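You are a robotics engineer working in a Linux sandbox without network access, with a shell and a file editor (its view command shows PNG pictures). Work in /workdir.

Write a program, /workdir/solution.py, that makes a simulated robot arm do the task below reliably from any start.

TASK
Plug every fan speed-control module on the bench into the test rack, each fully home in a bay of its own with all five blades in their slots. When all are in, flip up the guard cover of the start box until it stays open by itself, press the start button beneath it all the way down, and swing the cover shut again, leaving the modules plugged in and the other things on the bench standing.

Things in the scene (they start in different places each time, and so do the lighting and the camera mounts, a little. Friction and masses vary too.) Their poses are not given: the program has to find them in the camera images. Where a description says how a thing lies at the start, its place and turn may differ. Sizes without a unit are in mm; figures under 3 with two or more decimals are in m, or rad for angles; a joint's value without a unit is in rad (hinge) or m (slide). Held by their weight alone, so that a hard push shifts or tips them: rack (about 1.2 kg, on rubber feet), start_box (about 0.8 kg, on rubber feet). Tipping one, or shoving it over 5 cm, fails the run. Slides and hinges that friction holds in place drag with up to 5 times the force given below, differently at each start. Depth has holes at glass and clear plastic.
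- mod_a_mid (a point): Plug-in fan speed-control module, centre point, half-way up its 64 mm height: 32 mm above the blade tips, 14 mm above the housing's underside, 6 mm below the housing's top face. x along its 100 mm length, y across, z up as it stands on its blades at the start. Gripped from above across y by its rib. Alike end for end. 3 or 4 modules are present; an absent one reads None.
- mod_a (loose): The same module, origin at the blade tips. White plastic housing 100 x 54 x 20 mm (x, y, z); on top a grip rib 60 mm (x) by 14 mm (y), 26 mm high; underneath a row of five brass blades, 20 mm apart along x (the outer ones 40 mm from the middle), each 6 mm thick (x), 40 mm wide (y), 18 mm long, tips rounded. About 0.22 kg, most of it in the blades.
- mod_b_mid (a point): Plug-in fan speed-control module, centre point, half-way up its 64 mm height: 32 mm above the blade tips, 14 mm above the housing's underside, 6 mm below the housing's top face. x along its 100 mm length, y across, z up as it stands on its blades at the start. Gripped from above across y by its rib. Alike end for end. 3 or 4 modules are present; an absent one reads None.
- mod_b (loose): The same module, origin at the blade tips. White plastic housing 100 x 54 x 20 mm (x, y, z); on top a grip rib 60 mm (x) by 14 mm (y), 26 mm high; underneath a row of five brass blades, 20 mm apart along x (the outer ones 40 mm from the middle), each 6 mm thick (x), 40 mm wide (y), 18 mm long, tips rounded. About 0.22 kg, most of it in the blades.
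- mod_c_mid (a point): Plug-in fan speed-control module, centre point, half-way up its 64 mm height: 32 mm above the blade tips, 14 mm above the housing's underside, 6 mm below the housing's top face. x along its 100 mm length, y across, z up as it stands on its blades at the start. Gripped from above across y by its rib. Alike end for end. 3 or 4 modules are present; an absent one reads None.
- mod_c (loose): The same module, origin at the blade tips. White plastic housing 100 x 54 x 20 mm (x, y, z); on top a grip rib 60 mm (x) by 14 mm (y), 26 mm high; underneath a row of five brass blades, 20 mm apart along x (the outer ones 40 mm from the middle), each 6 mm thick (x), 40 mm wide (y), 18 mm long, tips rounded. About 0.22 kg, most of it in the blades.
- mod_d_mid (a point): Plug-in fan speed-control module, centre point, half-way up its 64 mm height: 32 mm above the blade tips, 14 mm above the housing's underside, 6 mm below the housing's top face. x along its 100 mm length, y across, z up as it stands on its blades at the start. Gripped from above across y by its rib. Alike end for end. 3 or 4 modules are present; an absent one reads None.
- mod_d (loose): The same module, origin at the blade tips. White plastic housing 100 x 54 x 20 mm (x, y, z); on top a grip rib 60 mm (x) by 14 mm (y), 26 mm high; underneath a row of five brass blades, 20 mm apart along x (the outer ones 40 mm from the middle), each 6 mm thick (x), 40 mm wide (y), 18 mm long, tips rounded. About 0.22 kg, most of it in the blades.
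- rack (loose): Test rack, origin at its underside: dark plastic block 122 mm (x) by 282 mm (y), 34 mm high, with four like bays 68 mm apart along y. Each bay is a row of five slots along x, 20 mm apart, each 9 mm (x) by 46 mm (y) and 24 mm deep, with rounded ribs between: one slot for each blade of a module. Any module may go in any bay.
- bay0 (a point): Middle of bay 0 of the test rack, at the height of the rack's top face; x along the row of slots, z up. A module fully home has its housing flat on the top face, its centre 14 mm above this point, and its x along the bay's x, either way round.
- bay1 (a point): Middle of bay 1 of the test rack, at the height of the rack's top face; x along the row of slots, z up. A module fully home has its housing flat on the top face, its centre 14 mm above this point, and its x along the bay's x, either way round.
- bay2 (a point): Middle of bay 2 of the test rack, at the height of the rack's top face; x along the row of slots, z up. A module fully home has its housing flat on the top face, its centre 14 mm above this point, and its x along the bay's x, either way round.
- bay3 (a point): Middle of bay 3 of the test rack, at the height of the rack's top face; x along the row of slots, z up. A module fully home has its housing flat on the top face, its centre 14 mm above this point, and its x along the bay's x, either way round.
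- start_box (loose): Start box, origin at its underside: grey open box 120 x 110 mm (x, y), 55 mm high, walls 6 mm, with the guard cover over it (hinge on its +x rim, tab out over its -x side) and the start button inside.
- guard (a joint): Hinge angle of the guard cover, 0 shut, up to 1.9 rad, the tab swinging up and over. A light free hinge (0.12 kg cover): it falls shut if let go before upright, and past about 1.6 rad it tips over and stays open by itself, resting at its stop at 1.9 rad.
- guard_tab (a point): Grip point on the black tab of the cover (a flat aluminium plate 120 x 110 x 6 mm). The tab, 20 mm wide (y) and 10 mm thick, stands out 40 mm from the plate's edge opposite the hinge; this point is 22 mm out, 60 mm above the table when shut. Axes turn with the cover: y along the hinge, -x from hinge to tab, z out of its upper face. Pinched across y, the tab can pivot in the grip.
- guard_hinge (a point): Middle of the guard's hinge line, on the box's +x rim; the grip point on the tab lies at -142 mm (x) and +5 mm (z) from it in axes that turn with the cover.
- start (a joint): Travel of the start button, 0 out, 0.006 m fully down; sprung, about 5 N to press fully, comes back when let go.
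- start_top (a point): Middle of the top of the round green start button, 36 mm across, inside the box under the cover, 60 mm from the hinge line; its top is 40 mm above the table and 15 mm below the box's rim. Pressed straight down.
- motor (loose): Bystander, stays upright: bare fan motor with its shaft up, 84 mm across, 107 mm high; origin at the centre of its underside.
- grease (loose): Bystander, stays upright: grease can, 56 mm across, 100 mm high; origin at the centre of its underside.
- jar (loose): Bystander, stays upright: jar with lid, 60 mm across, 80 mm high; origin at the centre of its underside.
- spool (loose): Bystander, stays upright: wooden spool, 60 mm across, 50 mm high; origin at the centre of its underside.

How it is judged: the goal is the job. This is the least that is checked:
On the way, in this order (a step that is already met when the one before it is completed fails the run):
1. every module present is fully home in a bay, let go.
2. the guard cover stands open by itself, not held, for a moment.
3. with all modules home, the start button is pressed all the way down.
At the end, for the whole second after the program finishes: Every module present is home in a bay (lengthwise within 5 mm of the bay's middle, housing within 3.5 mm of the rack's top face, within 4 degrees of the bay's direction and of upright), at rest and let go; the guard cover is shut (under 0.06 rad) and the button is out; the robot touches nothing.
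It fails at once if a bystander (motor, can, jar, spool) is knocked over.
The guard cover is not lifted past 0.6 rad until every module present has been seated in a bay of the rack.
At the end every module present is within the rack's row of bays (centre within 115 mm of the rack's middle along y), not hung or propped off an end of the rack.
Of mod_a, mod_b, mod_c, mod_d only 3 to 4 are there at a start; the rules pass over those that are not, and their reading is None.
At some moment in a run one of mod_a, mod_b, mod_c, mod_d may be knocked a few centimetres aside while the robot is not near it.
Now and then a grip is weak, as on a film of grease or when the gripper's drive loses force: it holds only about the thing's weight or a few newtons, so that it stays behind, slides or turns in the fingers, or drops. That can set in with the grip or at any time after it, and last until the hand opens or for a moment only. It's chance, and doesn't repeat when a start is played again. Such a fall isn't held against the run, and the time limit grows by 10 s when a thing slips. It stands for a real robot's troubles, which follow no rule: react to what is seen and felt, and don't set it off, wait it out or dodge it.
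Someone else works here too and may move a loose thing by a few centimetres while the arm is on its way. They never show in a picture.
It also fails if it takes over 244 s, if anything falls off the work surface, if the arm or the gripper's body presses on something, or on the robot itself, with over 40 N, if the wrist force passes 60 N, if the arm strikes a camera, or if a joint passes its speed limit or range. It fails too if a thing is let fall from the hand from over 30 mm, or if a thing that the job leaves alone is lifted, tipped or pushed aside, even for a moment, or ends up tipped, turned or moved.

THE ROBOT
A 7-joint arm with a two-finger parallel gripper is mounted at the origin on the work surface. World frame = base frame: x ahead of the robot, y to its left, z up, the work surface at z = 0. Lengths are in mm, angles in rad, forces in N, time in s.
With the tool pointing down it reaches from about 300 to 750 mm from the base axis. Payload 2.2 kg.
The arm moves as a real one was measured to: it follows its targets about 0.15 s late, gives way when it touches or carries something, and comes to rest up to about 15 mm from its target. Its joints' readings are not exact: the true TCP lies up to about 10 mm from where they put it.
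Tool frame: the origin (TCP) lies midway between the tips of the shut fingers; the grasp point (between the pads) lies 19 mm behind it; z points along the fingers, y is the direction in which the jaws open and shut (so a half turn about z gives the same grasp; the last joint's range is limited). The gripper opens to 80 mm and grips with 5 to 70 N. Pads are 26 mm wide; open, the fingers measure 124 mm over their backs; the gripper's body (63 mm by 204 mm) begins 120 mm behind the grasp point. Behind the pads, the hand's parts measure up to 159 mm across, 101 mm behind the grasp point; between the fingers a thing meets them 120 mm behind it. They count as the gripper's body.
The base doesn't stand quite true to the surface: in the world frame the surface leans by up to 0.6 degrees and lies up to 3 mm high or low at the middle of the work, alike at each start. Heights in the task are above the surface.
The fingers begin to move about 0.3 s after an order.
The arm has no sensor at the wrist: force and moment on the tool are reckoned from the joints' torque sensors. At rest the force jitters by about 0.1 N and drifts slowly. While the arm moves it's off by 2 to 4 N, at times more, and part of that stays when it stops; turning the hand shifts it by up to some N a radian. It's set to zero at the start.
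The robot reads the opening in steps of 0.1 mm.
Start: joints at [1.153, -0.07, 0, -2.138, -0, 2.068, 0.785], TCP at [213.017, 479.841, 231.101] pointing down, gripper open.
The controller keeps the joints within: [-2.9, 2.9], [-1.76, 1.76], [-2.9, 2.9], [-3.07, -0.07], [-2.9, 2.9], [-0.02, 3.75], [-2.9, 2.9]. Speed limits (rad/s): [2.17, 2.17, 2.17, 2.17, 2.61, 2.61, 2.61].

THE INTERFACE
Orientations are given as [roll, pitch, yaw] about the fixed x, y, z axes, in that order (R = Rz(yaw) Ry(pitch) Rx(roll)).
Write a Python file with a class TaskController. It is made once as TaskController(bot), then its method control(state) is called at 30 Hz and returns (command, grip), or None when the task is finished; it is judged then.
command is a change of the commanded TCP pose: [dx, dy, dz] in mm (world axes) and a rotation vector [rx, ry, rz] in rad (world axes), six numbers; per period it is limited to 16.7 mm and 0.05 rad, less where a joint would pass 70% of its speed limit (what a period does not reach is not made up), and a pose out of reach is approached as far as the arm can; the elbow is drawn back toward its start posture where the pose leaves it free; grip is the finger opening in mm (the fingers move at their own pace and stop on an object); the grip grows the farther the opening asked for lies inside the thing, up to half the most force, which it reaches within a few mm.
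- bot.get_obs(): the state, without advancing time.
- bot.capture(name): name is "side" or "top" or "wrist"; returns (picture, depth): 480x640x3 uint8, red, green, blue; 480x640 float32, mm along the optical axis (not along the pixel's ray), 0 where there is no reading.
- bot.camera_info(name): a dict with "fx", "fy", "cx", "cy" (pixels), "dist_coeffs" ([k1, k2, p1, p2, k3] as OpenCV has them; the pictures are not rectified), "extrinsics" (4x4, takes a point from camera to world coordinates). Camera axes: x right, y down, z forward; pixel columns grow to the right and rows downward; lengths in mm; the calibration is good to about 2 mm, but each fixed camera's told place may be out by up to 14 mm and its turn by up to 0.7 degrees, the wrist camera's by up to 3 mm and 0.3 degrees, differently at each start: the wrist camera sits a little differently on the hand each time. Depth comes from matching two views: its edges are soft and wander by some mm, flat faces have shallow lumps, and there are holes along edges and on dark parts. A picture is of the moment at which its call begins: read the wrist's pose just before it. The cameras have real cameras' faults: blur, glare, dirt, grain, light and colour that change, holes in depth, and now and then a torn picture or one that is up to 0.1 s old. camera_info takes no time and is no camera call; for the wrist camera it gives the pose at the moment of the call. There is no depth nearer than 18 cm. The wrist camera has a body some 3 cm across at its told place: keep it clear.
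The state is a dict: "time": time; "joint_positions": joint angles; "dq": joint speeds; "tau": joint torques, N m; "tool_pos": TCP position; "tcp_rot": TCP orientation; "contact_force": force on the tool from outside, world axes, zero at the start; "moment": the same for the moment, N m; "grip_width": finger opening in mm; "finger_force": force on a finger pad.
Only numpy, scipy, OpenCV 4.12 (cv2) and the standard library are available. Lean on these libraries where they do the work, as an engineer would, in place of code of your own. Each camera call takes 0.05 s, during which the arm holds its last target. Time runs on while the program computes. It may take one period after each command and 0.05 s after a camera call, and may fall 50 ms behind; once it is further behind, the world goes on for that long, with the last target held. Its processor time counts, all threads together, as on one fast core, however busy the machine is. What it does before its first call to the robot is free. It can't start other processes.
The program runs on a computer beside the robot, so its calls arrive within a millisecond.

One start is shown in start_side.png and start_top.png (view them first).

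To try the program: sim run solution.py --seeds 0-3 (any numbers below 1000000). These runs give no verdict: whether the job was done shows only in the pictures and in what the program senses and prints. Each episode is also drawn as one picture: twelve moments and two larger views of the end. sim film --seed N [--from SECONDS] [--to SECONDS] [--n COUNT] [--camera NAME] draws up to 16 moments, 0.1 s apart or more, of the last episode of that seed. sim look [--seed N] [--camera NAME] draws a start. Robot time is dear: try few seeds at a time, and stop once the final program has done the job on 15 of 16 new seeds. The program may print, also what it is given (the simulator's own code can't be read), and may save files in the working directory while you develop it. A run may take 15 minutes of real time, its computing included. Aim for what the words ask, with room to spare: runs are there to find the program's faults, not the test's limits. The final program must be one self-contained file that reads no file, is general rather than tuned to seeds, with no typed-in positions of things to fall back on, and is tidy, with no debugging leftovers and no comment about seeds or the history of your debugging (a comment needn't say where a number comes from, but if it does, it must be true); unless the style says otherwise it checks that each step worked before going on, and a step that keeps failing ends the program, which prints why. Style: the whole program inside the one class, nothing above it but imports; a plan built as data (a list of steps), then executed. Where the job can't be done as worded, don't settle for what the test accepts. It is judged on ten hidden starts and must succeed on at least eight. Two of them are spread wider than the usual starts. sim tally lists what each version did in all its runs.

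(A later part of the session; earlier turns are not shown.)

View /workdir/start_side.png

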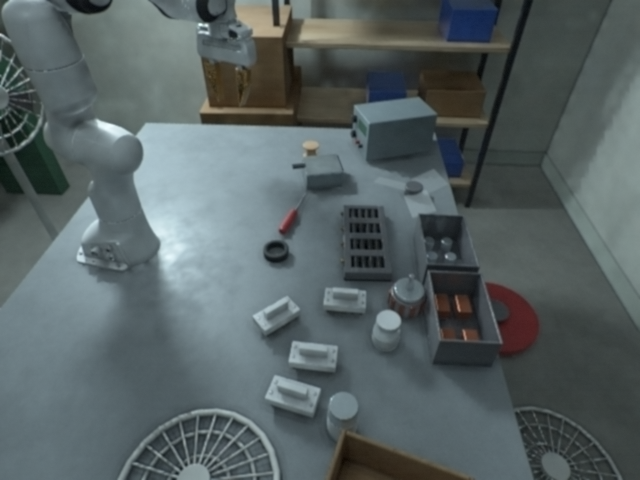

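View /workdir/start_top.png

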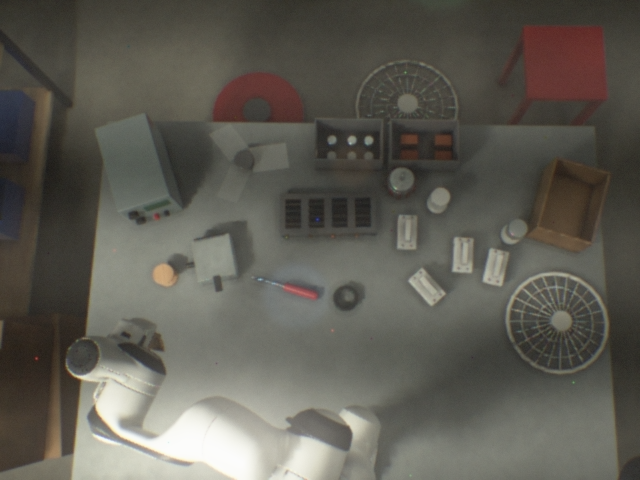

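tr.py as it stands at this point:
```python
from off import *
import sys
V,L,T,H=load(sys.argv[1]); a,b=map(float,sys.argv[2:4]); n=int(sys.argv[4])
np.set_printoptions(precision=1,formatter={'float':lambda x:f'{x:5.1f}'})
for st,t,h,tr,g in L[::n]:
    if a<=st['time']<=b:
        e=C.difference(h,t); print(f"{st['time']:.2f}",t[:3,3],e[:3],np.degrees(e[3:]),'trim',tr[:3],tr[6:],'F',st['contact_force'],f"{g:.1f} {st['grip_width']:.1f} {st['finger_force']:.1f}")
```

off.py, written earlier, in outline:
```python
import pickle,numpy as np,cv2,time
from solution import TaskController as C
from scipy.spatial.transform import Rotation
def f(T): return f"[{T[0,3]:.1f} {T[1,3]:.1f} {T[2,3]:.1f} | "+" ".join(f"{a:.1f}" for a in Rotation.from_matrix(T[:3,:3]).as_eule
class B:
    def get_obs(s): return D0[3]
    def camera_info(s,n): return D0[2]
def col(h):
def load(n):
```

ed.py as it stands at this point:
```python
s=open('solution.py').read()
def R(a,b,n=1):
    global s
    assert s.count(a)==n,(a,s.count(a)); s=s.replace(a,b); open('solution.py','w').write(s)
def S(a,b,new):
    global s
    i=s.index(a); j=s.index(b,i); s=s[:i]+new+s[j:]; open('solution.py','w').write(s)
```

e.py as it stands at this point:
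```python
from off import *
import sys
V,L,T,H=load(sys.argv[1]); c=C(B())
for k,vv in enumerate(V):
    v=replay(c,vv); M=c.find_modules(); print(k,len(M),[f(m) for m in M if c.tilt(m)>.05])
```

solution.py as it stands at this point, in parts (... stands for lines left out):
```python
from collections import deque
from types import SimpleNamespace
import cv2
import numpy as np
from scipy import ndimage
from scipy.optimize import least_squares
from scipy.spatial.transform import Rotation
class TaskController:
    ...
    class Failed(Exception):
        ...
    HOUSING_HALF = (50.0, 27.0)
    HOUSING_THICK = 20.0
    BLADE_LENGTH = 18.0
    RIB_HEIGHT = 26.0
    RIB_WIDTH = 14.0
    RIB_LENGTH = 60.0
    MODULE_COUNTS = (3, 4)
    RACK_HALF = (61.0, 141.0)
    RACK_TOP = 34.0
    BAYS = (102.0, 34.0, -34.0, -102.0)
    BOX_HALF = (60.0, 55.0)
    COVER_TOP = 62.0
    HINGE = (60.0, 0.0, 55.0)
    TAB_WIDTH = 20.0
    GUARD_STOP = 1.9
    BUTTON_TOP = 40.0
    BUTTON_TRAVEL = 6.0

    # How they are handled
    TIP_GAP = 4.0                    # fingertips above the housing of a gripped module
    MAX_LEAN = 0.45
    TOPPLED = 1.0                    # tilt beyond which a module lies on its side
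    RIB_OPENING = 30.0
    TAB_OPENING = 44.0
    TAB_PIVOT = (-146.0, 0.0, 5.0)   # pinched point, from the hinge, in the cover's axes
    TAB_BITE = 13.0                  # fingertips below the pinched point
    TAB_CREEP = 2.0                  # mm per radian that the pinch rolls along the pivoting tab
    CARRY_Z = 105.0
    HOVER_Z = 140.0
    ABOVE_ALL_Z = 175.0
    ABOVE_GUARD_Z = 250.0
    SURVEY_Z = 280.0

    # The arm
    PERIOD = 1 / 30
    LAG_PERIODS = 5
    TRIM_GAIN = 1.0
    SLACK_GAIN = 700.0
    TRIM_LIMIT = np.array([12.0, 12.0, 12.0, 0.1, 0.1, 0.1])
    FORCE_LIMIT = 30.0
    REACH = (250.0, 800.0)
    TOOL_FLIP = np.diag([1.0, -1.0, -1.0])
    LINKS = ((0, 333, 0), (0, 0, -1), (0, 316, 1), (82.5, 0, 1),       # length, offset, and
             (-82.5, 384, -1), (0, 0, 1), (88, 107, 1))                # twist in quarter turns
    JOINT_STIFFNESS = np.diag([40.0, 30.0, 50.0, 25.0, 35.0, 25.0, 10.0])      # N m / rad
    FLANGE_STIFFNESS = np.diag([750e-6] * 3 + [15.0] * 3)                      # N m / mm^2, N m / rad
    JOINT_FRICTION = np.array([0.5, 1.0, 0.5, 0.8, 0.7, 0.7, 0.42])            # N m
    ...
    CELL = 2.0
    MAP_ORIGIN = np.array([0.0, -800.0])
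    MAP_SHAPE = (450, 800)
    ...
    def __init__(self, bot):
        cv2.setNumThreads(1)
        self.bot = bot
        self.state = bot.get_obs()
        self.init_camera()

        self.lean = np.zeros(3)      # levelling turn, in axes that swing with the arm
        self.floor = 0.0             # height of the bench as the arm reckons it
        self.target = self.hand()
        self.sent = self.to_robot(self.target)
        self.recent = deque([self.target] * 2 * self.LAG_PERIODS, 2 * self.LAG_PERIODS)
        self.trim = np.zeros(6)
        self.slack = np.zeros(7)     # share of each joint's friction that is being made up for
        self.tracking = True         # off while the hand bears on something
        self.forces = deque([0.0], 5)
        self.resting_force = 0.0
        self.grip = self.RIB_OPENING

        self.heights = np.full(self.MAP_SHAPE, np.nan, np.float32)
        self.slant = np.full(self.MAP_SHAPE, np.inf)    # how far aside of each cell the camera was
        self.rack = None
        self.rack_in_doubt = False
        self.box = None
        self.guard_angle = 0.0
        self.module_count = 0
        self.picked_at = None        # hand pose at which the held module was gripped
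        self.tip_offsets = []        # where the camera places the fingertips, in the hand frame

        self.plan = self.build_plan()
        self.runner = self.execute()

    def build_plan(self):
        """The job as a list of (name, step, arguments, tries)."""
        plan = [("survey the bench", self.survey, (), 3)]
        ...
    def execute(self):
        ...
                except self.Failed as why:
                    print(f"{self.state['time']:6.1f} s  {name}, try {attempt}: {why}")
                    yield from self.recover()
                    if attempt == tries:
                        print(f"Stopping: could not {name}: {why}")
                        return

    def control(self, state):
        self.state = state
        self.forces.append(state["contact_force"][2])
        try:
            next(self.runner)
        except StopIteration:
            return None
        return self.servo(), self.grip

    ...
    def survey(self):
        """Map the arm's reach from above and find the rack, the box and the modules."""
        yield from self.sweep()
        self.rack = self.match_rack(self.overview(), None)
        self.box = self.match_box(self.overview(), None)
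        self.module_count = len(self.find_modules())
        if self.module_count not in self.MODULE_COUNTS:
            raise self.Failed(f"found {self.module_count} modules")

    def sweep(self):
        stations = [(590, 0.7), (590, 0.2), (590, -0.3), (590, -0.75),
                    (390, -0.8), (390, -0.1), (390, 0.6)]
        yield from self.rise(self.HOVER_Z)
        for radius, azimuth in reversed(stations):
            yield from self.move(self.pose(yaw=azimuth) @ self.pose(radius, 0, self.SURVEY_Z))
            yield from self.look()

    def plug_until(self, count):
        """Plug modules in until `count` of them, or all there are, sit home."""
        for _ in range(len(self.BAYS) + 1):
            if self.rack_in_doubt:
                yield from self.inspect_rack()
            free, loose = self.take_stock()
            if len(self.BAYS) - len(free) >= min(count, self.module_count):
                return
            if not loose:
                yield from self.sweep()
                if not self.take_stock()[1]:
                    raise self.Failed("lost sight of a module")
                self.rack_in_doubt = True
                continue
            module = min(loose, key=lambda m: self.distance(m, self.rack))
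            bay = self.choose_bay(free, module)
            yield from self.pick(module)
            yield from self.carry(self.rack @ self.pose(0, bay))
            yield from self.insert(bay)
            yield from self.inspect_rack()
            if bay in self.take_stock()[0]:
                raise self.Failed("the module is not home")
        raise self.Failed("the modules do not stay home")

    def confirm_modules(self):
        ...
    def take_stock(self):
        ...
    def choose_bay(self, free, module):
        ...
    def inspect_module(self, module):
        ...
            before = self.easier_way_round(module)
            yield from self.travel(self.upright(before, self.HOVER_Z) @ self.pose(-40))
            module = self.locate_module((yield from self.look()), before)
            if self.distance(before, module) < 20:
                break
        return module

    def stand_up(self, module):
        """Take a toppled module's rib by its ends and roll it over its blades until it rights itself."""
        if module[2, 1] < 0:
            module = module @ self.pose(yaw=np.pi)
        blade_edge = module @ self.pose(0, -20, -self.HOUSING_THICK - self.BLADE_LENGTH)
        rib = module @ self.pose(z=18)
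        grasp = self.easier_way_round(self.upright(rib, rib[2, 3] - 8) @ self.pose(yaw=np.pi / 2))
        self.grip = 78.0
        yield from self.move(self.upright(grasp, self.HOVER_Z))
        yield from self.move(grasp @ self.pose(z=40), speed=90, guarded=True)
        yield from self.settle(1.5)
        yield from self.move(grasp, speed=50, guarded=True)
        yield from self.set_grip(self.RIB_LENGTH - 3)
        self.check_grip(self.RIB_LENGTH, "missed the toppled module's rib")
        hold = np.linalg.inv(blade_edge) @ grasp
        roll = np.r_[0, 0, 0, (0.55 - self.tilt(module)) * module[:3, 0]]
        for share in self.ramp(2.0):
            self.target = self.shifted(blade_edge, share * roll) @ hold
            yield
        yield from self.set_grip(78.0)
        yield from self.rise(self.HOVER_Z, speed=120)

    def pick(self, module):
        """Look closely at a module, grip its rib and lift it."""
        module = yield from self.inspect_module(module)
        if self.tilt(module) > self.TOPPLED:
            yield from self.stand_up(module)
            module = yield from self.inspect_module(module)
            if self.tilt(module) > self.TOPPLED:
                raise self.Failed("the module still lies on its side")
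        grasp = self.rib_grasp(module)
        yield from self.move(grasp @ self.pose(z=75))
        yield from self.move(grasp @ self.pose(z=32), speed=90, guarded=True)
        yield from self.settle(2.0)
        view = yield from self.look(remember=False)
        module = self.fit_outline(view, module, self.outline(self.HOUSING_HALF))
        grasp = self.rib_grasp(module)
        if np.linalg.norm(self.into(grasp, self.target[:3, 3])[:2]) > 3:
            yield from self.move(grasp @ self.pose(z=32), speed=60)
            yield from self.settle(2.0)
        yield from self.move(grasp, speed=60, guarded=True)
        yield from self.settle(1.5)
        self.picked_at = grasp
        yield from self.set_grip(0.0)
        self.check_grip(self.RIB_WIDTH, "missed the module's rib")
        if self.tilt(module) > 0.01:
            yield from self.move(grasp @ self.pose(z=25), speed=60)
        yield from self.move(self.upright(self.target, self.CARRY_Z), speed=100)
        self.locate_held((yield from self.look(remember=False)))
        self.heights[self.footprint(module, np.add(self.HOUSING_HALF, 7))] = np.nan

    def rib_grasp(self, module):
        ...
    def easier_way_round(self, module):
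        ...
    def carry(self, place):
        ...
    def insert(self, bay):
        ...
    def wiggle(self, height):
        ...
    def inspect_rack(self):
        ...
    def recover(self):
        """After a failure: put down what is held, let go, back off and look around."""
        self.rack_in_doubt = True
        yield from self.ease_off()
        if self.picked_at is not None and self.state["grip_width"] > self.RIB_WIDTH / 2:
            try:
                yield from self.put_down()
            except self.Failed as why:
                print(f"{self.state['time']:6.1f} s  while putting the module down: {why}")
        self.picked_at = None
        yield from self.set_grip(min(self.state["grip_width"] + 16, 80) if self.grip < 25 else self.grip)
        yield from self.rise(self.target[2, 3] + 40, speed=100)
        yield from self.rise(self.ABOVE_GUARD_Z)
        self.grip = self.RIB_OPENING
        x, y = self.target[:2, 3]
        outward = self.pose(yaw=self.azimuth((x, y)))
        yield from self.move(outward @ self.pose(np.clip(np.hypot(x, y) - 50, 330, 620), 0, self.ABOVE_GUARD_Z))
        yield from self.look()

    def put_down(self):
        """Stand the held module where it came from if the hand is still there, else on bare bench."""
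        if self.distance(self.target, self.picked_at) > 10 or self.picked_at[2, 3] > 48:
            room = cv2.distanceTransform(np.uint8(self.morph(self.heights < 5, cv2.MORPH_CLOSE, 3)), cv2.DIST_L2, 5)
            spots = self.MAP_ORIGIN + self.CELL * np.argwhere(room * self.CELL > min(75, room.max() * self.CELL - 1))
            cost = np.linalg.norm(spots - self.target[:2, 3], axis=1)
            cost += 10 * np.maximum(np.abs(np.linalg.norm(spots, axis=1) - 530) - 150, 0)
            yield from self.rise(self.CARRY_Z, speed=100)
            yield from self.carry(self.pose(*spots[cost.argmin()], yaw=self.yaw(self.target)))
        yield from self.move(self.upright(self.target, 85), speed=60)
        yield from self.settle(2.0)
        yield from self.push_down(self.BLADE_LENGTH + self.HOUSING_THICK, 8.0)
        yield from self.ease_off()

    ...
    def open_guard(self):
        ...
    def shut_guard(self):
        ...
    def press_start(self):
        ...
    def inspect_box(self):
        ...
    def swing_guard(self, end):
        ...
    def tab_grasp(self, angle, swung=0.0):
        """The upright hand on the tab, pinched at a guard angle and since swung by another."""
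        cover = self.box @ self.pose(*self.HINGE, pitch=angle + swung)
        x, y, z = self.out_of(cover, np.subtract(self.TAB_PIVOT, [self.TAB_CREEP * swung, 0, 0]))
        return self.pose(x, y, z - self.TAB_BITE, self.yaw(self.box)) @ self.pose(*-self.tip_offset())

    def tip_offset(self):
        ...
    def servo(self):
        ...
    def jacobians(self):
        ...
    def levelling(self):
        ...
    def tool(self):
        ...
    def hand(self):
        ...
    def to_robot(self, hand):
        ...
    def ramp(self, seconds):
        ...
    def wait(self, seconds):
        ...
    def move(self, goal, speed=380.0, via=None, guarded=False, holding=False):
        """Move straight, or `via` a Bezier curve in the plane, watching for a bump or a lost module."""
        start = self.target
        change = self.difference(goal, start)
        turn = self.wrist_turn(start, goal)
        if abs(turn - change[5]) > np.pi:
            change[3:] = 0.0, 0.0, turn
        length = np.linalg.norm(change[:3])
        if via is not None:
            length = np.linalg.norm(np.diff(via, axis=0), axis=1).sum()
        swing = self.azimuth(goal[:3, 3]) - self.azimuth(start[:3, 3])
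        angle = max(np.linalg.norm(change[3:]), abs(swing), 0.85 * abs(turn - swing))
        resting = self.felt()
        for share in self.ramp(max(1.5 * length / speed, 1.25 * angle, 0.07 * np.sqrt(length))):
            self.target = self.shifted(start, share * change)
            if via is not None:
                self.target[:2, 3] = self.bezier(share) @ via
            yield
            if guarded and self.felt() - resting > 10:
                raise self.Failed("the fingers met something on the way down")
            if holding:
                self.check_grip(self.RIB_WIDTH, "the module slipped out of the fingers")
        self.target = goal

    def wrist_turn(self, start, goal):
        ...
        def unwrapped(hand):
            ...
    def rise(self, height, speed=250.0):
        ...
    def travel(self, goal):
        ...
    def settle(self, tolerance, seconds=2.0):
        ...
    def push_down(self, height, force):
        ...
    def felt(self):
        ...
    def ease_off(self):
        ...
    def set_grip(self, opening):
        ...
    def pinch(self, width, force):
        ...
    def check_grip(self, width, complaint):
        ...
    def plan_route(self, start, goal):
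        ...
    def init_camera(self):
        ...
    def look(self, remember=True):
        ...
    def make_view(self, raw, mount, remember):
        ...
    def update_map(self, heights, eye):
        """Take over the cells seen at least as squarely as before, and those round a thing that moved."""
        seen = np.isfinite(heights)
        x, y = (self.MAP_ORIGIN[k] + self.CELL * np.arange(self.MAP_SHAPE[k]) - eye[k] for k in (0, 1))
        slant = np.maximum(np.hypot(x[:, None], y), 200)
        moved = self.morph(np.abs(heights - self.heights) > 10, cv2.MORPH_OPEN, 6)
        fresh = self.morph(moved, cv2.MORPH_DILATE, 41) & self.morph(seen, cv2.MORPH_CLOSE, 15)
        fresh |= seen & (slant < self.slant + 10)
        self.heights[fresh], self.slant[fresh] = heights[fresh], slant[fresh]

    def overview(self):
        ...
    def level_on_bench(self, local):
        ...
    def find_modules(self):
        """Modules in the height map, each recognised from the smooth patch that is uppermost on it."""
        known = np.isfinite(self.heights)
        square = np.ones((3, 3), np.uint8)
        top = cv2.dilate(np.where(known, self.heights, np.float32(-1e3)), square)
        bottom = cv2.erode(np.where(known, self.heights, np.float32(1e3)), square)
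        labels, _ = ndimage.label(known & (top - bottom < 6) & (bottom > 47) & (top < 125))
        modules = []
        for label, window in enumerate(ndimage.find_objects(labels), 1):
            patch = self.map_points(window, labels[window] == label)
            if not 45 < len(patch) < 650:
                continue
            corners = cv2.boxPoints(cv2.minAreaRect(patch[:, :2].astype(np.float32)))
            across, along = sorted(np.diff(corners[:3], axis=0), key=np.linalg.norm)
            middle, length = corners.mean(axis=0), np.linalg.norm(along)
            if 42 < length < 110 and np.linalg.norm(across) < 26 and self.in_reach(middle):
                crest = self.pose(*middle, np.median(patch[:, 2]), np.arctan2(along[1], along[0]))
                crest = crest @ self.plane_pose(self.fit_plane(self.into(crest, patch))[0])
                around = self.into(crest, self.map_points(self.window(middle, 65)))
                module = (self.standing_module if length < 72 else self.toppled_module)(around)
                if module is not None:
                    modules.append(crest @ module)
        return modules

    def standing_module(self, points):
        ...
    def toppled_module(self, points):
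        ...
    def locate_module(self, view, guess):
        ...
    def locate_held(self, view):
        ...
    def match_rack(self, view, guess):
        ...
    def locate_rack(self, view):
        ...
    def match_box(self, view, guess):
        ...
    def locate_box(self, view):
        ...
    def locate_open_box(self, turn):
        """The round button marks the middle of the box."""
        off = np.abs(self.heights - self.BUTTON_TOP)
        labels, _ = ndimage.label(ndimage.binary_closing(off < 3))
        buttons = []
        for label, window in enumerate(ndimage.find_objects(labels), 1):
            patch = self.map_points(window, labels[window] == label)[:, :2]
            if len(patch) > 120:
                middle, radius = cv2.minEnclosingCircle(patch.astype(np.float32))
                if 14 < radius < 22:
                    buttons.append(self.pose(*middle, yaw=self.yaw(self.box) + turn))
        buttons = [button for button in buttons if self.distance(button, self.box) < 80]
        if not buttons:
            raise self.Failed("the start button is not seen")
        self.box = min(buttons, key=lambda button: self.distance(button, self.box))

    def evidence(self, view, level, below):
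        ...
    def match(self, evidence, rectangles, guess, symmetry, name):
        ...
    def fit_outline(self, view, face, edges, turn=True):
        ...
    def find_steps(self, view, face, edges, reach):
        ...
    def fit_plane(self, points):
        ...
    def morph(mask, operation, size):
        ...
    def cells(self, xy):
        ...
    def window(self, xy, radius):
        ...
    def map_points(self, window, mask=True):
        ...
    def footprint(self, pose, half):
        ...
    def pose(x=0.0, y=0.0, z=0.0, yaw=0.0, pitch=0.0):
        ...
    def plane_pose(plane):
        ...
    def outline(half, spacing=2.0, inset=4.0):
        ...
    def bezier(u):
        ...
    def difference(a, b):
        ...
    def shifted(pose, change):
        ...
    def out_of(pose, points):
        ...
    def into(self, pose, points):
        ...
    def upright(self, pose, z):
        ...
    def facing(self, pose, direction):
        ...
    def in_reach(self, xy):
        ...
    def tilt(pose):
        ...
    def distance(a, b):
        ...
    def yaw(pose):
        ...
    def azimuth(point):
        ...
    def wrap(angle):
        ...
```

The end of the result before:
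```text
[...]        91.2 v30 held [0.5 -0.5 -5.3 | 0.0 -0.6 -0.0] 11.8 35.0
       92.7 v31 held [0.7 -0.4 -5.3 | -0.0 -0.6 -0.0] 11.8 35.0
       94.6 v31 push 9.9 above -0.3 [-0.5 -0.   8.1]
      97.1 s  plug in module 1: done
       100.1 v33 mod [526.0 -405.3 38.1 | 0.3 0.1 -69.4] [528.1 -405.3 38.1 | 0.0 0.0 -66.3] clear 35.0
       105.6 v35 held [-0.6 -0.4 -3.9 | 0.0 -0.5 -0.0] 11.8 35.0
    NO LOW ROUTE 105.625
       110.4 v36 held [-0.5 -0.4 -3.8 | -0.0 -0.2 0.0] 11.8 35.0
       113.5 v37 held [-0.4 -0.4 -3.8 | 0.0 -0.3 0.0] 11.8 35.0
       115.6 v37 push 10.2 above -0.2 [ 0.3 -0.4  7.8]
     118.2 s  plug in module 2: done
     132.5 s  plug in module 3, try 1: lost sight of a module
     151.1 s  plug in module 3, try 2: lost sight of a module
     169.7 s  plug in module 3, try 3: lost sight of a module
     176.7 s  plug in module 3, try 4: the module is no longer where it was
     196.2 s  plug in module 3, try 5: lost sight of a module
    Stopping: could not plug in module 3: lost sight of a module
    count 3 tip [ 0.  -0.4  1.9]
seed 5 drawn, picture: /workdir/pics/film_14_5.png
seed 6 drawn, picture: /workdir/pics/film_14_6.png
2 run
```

```bash
cd /workdir; sim film --seed 6 --from 38 --to 48 --n 12 --camera wrist; python3 tr.py d/r20181_b76b.pk 173 183 7| cut -c1-72,140-; python3 - <<'E'
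from off import *
V,L,T,H=load('d/r20181_b76b.pk')
for l in L:
    r=abs(l[0]['dq'])/[2.17,2.17,2.17,2.17,2.61,2.61,2.61]
    if r.max()>.62: print(l[0]['time'],r)
out=[]
for n,ks,p in (('d/r20181_b76b.pk',(27,28),[480,-350]),('d/r19583_d978.pk',(23,24,33,37),[560,200])):
  c=C(B())
  for k,v in enumerate(load(n)[0][:ks[-1]+1]):
    replay(c,v)
    if k in ks: out.append(cv2.resize(col(c.heights[c.window(np.array(p),130)]),None,fx=4,fy=4,interpolation=0))
cv2.imwrite('m.png',np.vstack([np.hstack(out[:3]),np.hstack(out[3:])]))
E
ls -t pics | head -1; cp pics/$(ls -t pics | head -1) f.png
```

View /workdir/m.png

View /workdir/f.png

```text
picture: /workdir/pics/part_1_6.png
173.17 [547.5 301.3 224.7] [  1.5   0.5   1.2] [ -0.1  -0.1  -0.1] trim   2.1  -0.8   0.2] 44.0 44.0 0.0
173.40 [547.5 301.3 219.7] [  0.2   0.1   5.5] [ -0.1   0.0  -0.0] trim   2.4  -1.0   0.4] 44.0 44.0 0.0
173.63 [547.5 301.3 205.7] [ -2.2  -1.1  13.1] [ -0.2   0.3   0.0] trim   2.5  -1.4   0.3] 44.0 44.0 0.0
173.87 [547.5 301.3 190.0] [ -2.3  -1.0  12.1] [ -0.3   0.4   0.1] trim   1.7  -0.7   1.6] 44.0 44.0 0.0
174.10 [547.5 301.3 180.3] [ -1.9  -0.9   6.1] [ -0.3   0.4   0.1] trim   2.7  -1.5   0.7] 44.0 44.0 0.0
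174.33 [547.5 301.3 179.7] [ -1.7  -0.6  -0.4] [ -0.2   0.3   0.1] trim   2.7  -1.7  -0.1] 44.0 44.0 0.0
174.57 [547.5 301.3 179.7] [ -1.0  -0.3  -0.3] [ -0.1   0.2   0.1] trim   3.2  -1.5  -0.4] 19.5 44.0 0.0
174.80 [547.5 301.3 179.7] [ -0.7  -0.1  -0.2] [ -0.0   0.2   0.1] trim   3.3  -1.4  -0.3] 19.5 44.0 0.0
175.03 [547.5 301.3 179.7] [ -0.5   0.0  -0.1] [  0.0   0.1   0.1] trim   3.2  -1.4  -0.3] 19.5 24.9 0.0
175.27 [547.5 301.3 179.7] [ -0.5   0.9   0.0] [  0.1   0.1   0.1] trim   3.2  -0.4  -0.7] 19.5 19.5 2.3
175.50 [547.5 301.3 179.7] [ -0.5   1.0   0.0] [  0.1   0.1   0.1] trim   3.3  -0.5  -0.7] 19.0 19.5 2.5
175.73 [547.5 301.3 179.7] [ -0.4   0.9   0.0] [  0.1   0.1   0.1] trim   3.2  -0.4  -0.7] 18.6 19.4 3.6
175.97 [547.5 301.3 179.7] [ -0.3   0.9  -0.0] [  0.1   0.1   0.1] trim   3.3  -0.4  -0.5] 18.1 18.9 5.9
176.20 [547.5 301.3 179.7] [ -0.3   0.9  -0.0] [  0.1   0.1   0.0] trim   3.2  -0.4  -0.5] 17.9 18.5 8.3
176.43 [547.4 301.3 179.8] [ -0.2   0.9  -0.1] [  0.1   0.1   0.0] trim   3.1  -0.3  -0.4] 17.9 18.1 10.4
176.67 [545.0 301.0 180.6] [  2.2   1.2  -0.9] [  0.1   0.1  -0.0] trim   3.4  -0.4  -0.5] 17.9 18.1 10.5
176.90 [539.8 300.5 182.3] [  5.4   1.6  -2.0] [  0.1   0.0  -0.0] trim   3.9  -0.5  -0.7] 17.9 18.1 10.6
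177.13 [531.9 299.6 184.4] [  7.7   1.8  -2.6] [ -0.0   0.0   0.0] trim   4.3  -0.4  -1.2] 17.9 18.1 10.8
177.37 [521.7 298.5 186.5] [ 10.5   2.2  -2.9] [ -0.0  -0.1   0.1] trim   3.1   0.4  -0.9] 17.9 18.1 11.1
177.60 [509.3 297.2 188.1] [ 12.8   2.5  -2.7] [  0.0  -0.1   0.1] trim   4.0  -0.9  -1.9] 17.9 18.1 11.3
177.83 [495.0 295.6 188.5] [ 14.1   2.6  -2.0] [  0.0  -0.0   0.1] trim   4.5  -0.4  -1.9] 17.9 18.1 11.3
178.07 [479.4 293.9 187.3] [ 15.4   2.1  -0.9] [  0.0   0.0   0.0] trim   5.3  -1.2  -2.3] 17.9 18.1 11.2
178.30 [463.0 292.2 184.2] [ 16.0   1.5   0.9] [ -0.1   0.0   0.0] trim   4.8  -0.3  -1.6] 17.9 18.1 11.0
178.53 [446.2 290.4 178.9] [ 15.9   1.6   3.3] [ -0.1  -0.0   0.1] trim   4.2   0.8  -1.5] 17.9 18.1 10.6
178.77 [429.8 288.6 171.3] [ 15.3   1.7   5.5] [ -0.1  -0.1   0.1] trim   5.6  -0.1  -2.3] 17.9 18.1 9.9
179.00 [414.3 286.9 161.6] [ 14.2   1.8   7.4] [ -0.1  -0.1   0.1] trim   5.8   0.8  -0.4] 17.9 18.1 9.2
179.23 [400.2 285.4 150.1] [ 12.7   1.7   9.2] [ -0.1  -0.2   0.1] trim   5.0   0.2  -0.4] 17.9 18.1 8.7
179.47 [387.9 284.1 137.2] [ 10.9   1.4  10.7] [ -0.0  -0.3   0.2] trim   4.2   0.1  -0.7] 17.9 18.1 8.6
179.70 [377.7 283.0 123.4] [  9.0   1.1  11.7] [ -0.0  -0.3   0.2] trim   4.0   2.1   0.4] 17.9 18.1 8.7
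179.93 [369.6 282.1 109.3] [  7.1   0.7  12.5] [  0.1  -0.4   0.2] trim   3.6   1.0   0.6] 17.9 18.1 8.9
180.17 [363.7 281.5  95.6] [  5.4   0.4  12.8] [  0.2  -0.5   0.2] trim   4.2   1.0   1.2] 17.9 18.1 9.2
180.40 [359.5 281.0  82.9] [  4.1   0.4  12.2] [  0.3  -0.5   0.1] trim   5.0   0.3   1.2] 17.9 18.1 9.8
180.63 [357.0 280.7  71.7] [  3.0   0.5  11.3] [  0.4  -0.5   0.1] trim   4.0  -0.5   1.5] 17.9 18.1 10.3
180.87 [355.5 280.6  62.5] [  2.1   0.6   9.8] [  0.5  -0.5   0.0] trim   4.6  -0.2   0.9] 17.9 18.1 10.6
181.10 [354.9 280.5  55.6] [  1.5   0.7   7.9] [  0.5  -0.4   0.0] trim   3.9  -0.5   2.2] 17.9 18.1 10.7
181.33 [354.6 280.5  51.5] [  1.3   0.9   5.8] [  0.5  -0.4   0.0] trim   3.2  -2.2   8.5] 17.9 18.1 11.2
181.57 [354.6 280.5  50.3] [  1.3   0.9   6.9] [  0.4  -0.4   0.0] trim   3.3  -2.9   9.2] 17.9 18.1 11.2
181.80 [354.6 280.5  50.3] [  1.3   0.9   6.9] [  0.4  -0.4   0.0] trim   3.6  -2.9   9.3] 17.9 18.1 11.2
182.03 [354.6 280.5  50.3] [  1.2   0.9   6.7] [  0.4  -0.4   0.0] trim   3.9  -2.8  10.8] 44.0 18.1 11.3
182.27 [354.6 280.5  50.3] [  1.2   0.9   6.6] [  0.4  -0.4   0.0] trim   4.1  -2.7  12.2] 44.0 18.1 11.4
182.50 [354.6 280.5  50.3] [ -5.7  -1.7  -5.0] [ -0.4   0.7   0.1] trim   1.8  -0.6   0.2] 44.0 37.2 0.0
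182.73 [354.6 280.5  50.3] [ -4.3  -2.0  -7.6] [ -0.4   0.7  -0.1] trim   1.6  -0.7   0.2] 44.0 44.0 0.0
182.97 [354.6 280.5  67.4] [ -1.8  -0.6 -21.1] [ -0.2   0.3  -0.1] trim   0.9  -1.8  -0.3] 44.0 44.0 0.0
34.55 [0.28 0.   0.04 0.04 0.53 0.06 0.64]
34.5833 [0.3  0.01 0.04 0.03 0.56 0.04 0.68]
34.6167 [0.32 0.03 0.03 0.01 0.57 0.01 0.69]
34.65 [0.32 0.05 0.01 0.   0.56 0.01 0.67]
34.6833 [0.3  0.07 0.   0.   0.52 0.   0.63]
48.3833 [0.11 0.15 0.16 0.43 0.64 0.52 0.61]
48.4167 [0.17 0.15 0.19 0.4  0.67 0.48 0.63]
48.45 [0.22 0.14 0.21 0.36 0.69 0.43 0.63]
48.4833 [0.27 0.13 0.22 0.31 0.69 0.38 0.62]
48.5167 [0.3  0.12 0.22 0.26 0.65 0.33 0.59]
54.1333 [0.05 0.03 0.   0.   0.63 0.07 0.58]
54.1667 [0.05 0.03 0.01 0.   0.67 0.08 0.61]
54.2 [0.06 0.03 0.01 0.   0.69 0.1  0.63]
54.2333 [0.07 0.04 0.01 0.01 0.7  0.12 0.63]
54.2667 [0.07 0.04 0.01 0.02 0.7  0.15 0.63]
54.3 [0.08 0.04 0.01 0.04 0.7  0.18 0.62]
54.3333 [0.08 0.04 0.01 0.07 0.7  0.22 0.62]
54.3667 [0.08 0.03 0.   0.11 0.7  0.26 0.63]
54.4 [0.08 0.02 0.   0.16 0.7  0.32 0.63]
54.4333 [0.07 0.01 0.   0.2  0.67 0.35 0.61]
part_1_6.png
```

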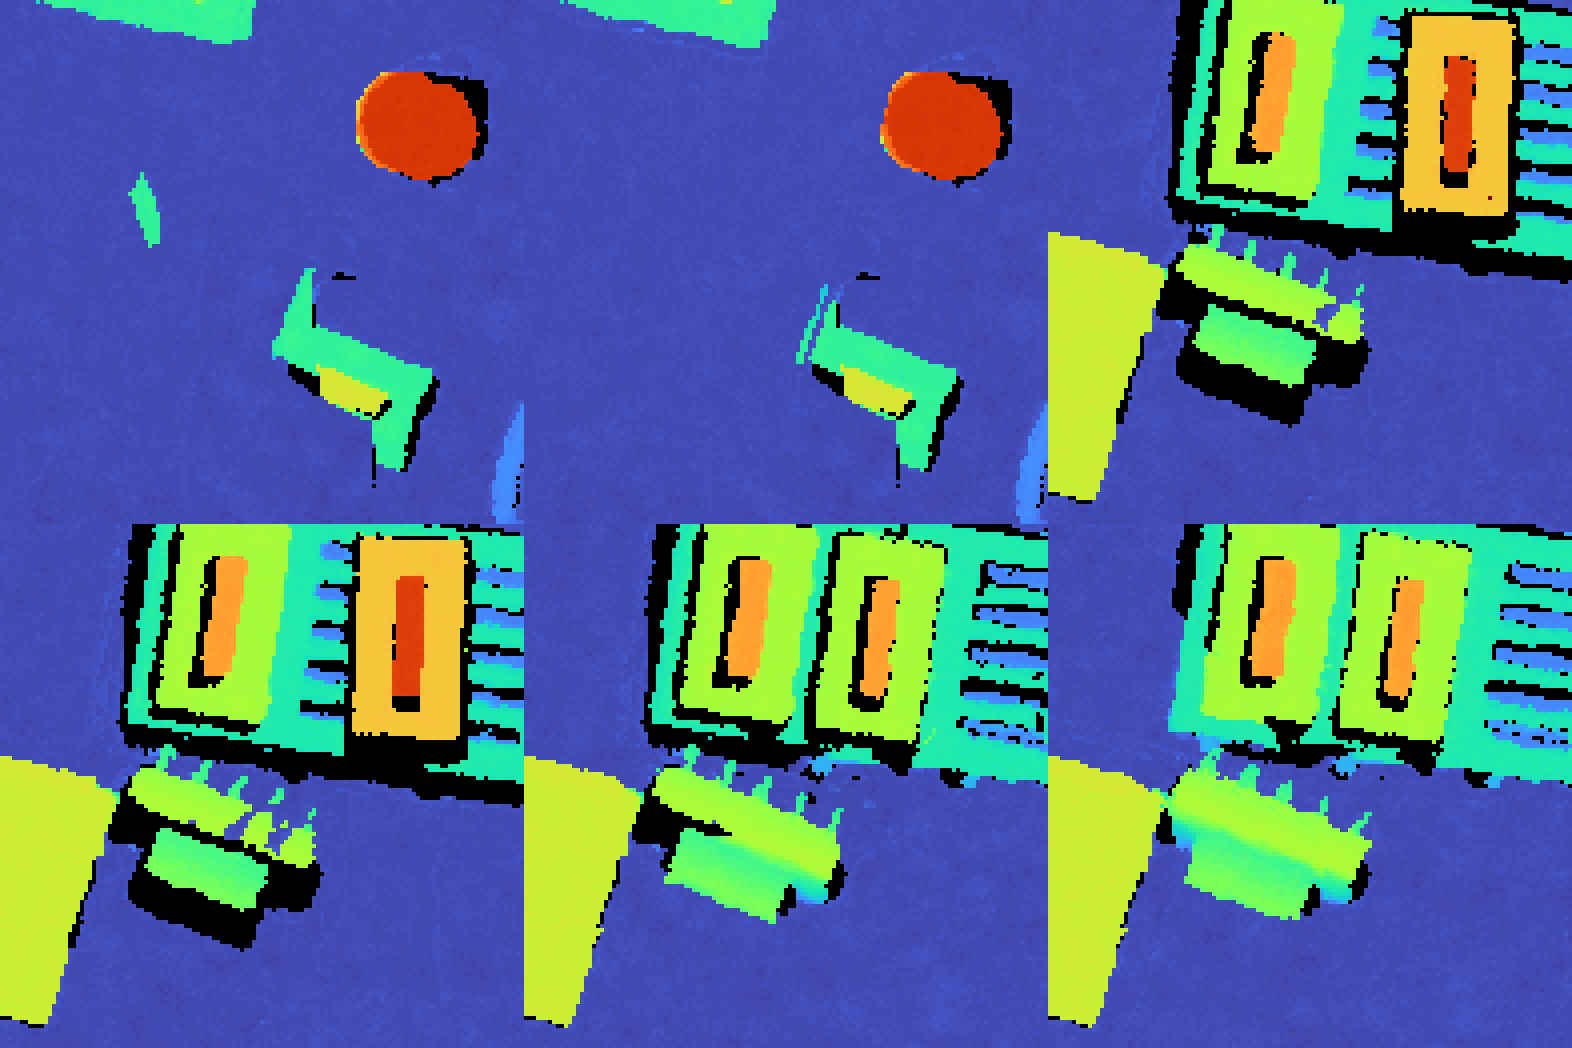

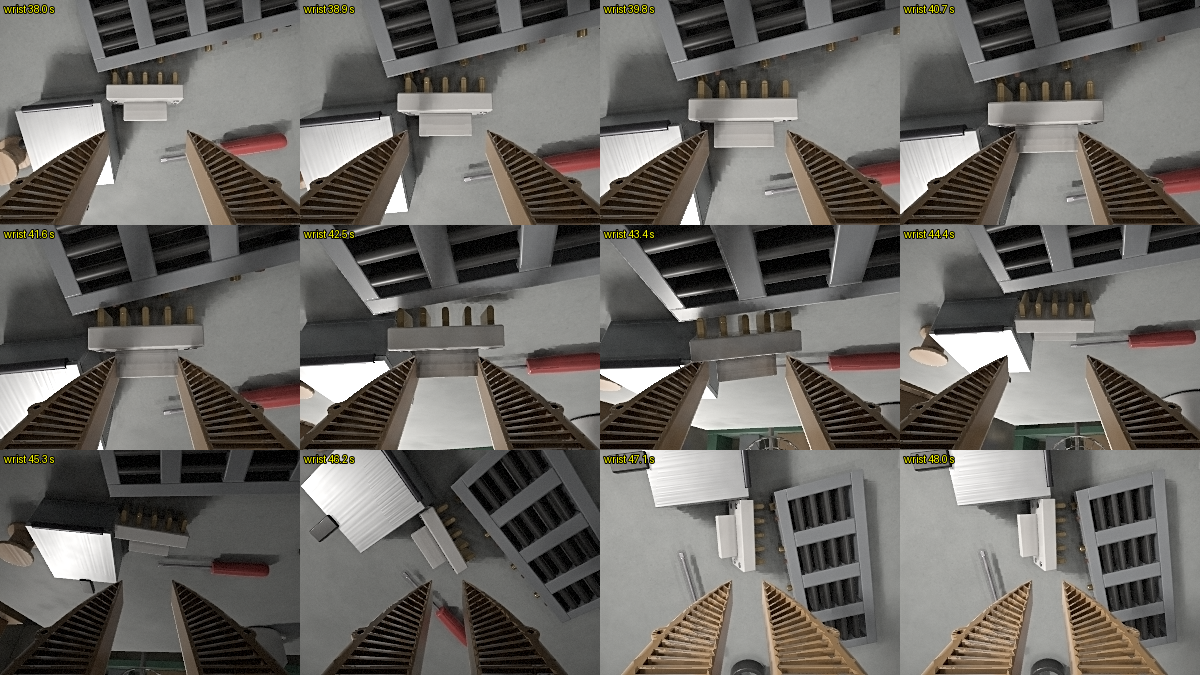

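```bash
cd /workdir; python3 - <<'E'
from ed import *
S("        self.plan = self.build_plan()","    def control(",'''        self.runner = self.run()

    def run(self):
        if (yield from self.execute([("survey the bench", self.survey, (), 3)])):
            yield from self.execute(self.build_plan())

    def build_plan(self):
        """The job for the surveyed bench, as a list of (name, step, arguments, tries)."""
        plan = [(f"plug in module {n}", self.plug_until, (n,), 5) for n in range(1, self.module_count + 1)]
        return plan + [("confirm that no module is left", self.confirm_modules, (), 4),
                       ("open the guard", self.open_guard, (), 4),
                       ("press start", self.press_start, (), 3),
                       ("shut the guard", self.shut_guard, (), 4)]

    def execute(self, plan):
        """Run the steps in order, retrying each; returns whether all of them worked."""
        for name, step, arguments, tries in plan:
            for attempt in range(1, tries + 1):
                try:
                    for _ in step(*arguments):
                        yield
                        if np.linalg.norm(self.state["contact_force"]) > self.FORCE_LIMIT:
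                            raise self.Failed("the hand pressed too hard on something")
                    self.report(f"{name}: done")
                    break
                except self.Failed as why:
                    self.report(f"{name}, try {attempt}: {why}")
                    yield from self.recover()
                    if attempt == tries:
                        self.report(f"stopping, could not {name}: {why}")
                        return False
        return True

    def report(self, text):
        print(f"{self.state['time']:6.1f} s  {text}")

''')
R('''print(f"{self.state['time']:6.1f} s  while putting the module down: {why}")''','''self.report(f"while putting the module down: {why}")''')
S("    def sweep(","    def plug_until",'''    def sweep(self, until_loose=False):
        """Look down all over the arm's reach, or only until a loose module turns up."""
        yield from self.rise(self.HOVER_Z)
        for radius, azimuth in self.VIEWPOINTS:
            yield from self.move(self.pose(yaw=azimuth) @ self.pose(radius, 0, self.SURVEY_Z))
            yield from self.look()
            if until_loose and self.take_stock()[1]:
                return

''')
R("    SURVEY_Z = 280.0\n","""    SURVEY_Z = 280.0
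    VIEWPOINTS = ((390, 0.6), (390, -0.1), (390, -0.8),                # radius and azimuth
                  (590, -0.75), (590, -0.3), (590, 0.2), (590, 0.7))
""")
R('''                yield from self.sweep()
                if not self''','''                yield from self.sweep(until_loose=True)
                if not self''')
S("    def stand_up(","    def pick(",'''    def stand_up(self, module):
        """Take a toppled module by the ends of its rib and set it on bare bench, nearly upright."""
        rib = module @ self.pose(z=18)
        grasp = self.easier_way_round(self.upright(rib, rib[2, 3] - 8) @ self.pose(yaw=np.pi / 2))
        self.grip = self.RIB_LENGTH + 18
        yield from self.move(self.upright(grasp, self.HOVER_Z))
        yield from self.move(grasp @ self.pose(z=40), speed=90, guarded=True)
        yield from self.settle(1.5)
        yield from self.move(grasp, speed=50, guarded=True)
        yield from self.set_grip(0.0)
        self.check_grip(self.RIB_LENGTH, "missed the toppled module's rib")
        self.picked_at = grasp
        self.forget(module)
        yield from self.rise(self.ABOVE_ALL_Z, speed=120)

        axis = np.cross(module[:3, 2], [0, 0, 1]) / np.sin(self.tilt(module))
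        above = self.shifted(self.upright(self.bare_spot(), self.ABOVE_ALL_Z), np.r_[0, 0, 0, 0.75 * axis])
        yield from self.move(above, speed=200)
        yield from self.move(self.pose(z=75 - self.ABOVE_ALL_Z) @ above, speed=120, guarded=True)
        yield from self.settle(2.0)
        yield from self.push_down(50.0, 6.0)
        yield from self.ease_off()
        yield from self.set_grip(self.RIB_LENGTH + 18)
        self.picked_at = None
        yield from self.rise(self.HOVER_Z, speed=120)
        return self.pose(*above[:2, 3], yaw=self.yaw(module))

    def bare_spot(self):
        """The nearest handy place with room for a module, turned as the hand is."""
        bare = self.morph(self.heights < 5, cv2.MORPH_CLOSE, 3)
        room = cv2.distanceTransform(np.uint8(bare), cv2.DIST_L2, 5) * self.CELL
        spots = self.MAP_ORIGIN + self.CELL * np.argwhere(room >= min(80, room.max()))
        cost = np.linalg.norm(spots - self.target[:2, 3], axis=1)
        cost += 10 * np.maximum(np.abs(np.linalg.norm(spots, axis=1) - 520) - 100, 0)
        return self.pose(*spots[cost.argmin()], yaw=self.yaw(self.target))

    def forget(self, module):
        self.heights[self.footprint(self.upright(module, 0), np.add(self.HOUSING_HALF, 7))] = np.nan

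''')
R('''            yield from self.stand_up(module)
''','''            module = yield from self.stand_up(module)
''')
R("        self.heights[self.footprint(module, np.add(self.HOUSING_HALF, 7))] = np.nan\n","        self.forget(module)\n")
S("            room = cv2.distanceTransform(np.uint8(self.morph","            yield from self.rise(self.CARRY_Z, speed=100)","")
R("self.carry(self.pose(*spots[cost.argmin()], yaw=self.yaw(self.target)))","self.carry(self.bare_spot())")
R("fresh |= seen & (slant < self.slant + 10)","fresh |= seen & ((slant < self.slant + 10) | np.isnan(self.heights))")
R('''            patch = self.map_points(window, labels[window] == label)
            if not 45''','''            mask = labels[window] == label
            if mask.sum() > 260:     # too large for a rib: trim off a toppled module's blades
                mask = ndimage.binary_opening(mask, np.ones((4, 4)))
            patch = self.map_points(window, mask)
            if not 45''')
R("angle = max(np.linalg.norm(change[3:]), abs","angle = max(np.linalg.norm(change[3:] * [2, 2, 1]), abs")
S("    TAB_PIVOT =","    CARRY_Z =",'''    # Where the tab pivots between the pads: its distance from the hinge, its height above the
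    # fingertips, and how far per radian it rolls along the tab.
    PINCH_SHUT = (146.0, 13.0, 2.0)
    PINCH_OPEN = (143.0, 8.0, 4.0)
''')
R('''        cover = self.box @ self.pose(*self.HINGE, pitch=angle + swung)
        x, y, z = self.out_of(cover, np.subtract(self.TAB_PIVOT, [self.TAB_CREEP * swung, 0, 0]))
''','''        radius, bite, creep = self.PINCH_SHUT if angle < 1 else self.PINCH_OPEN
        cover = self.box @ self.pose(*self.HINGE, pitch=angle + swung)
        x, y, z = self.out_of(cover, np.array([-radius - creep * swung, 0, self.TAB_THICK / 2]))
''')
R("self.TAB_BITE","bite"); R("    TAB_WIDTH = 20.0\n","    TAB_WIDTH = 20.0\n    TAB_THICK = 10.0\n")
E
python3 e.py d/r19583_d978.pk | sed -n '11,70p' | grep -c '\[\]'; python3 e.py d/r20180_2842.pk | sed -n '10,42p'
```

```text
38
9 3 []
10 4 ['[526.7 225.6 32.4 | -70.4 -0.2 68.2]']
11 2 []
12 3 ['[527.7 226.5 32.3 | -71.3 0.1 68.2]']
13 2 []
14 2 []
15 2 []
16 2 []
17 2 []
18 2 []
19 2 []
20 2 []
21 2 []
22 2 []
23 2 []
24 2 []
25 2 []
26 2 []
27 2 []
28 2 []
29 2 []
30 2 []
31 2 []
32 2 []
33 2 []
34 2 []
35 2 []
36 2 []
37 2 []
38 3 []
39 3 []
40 3 []
41 3 []
```

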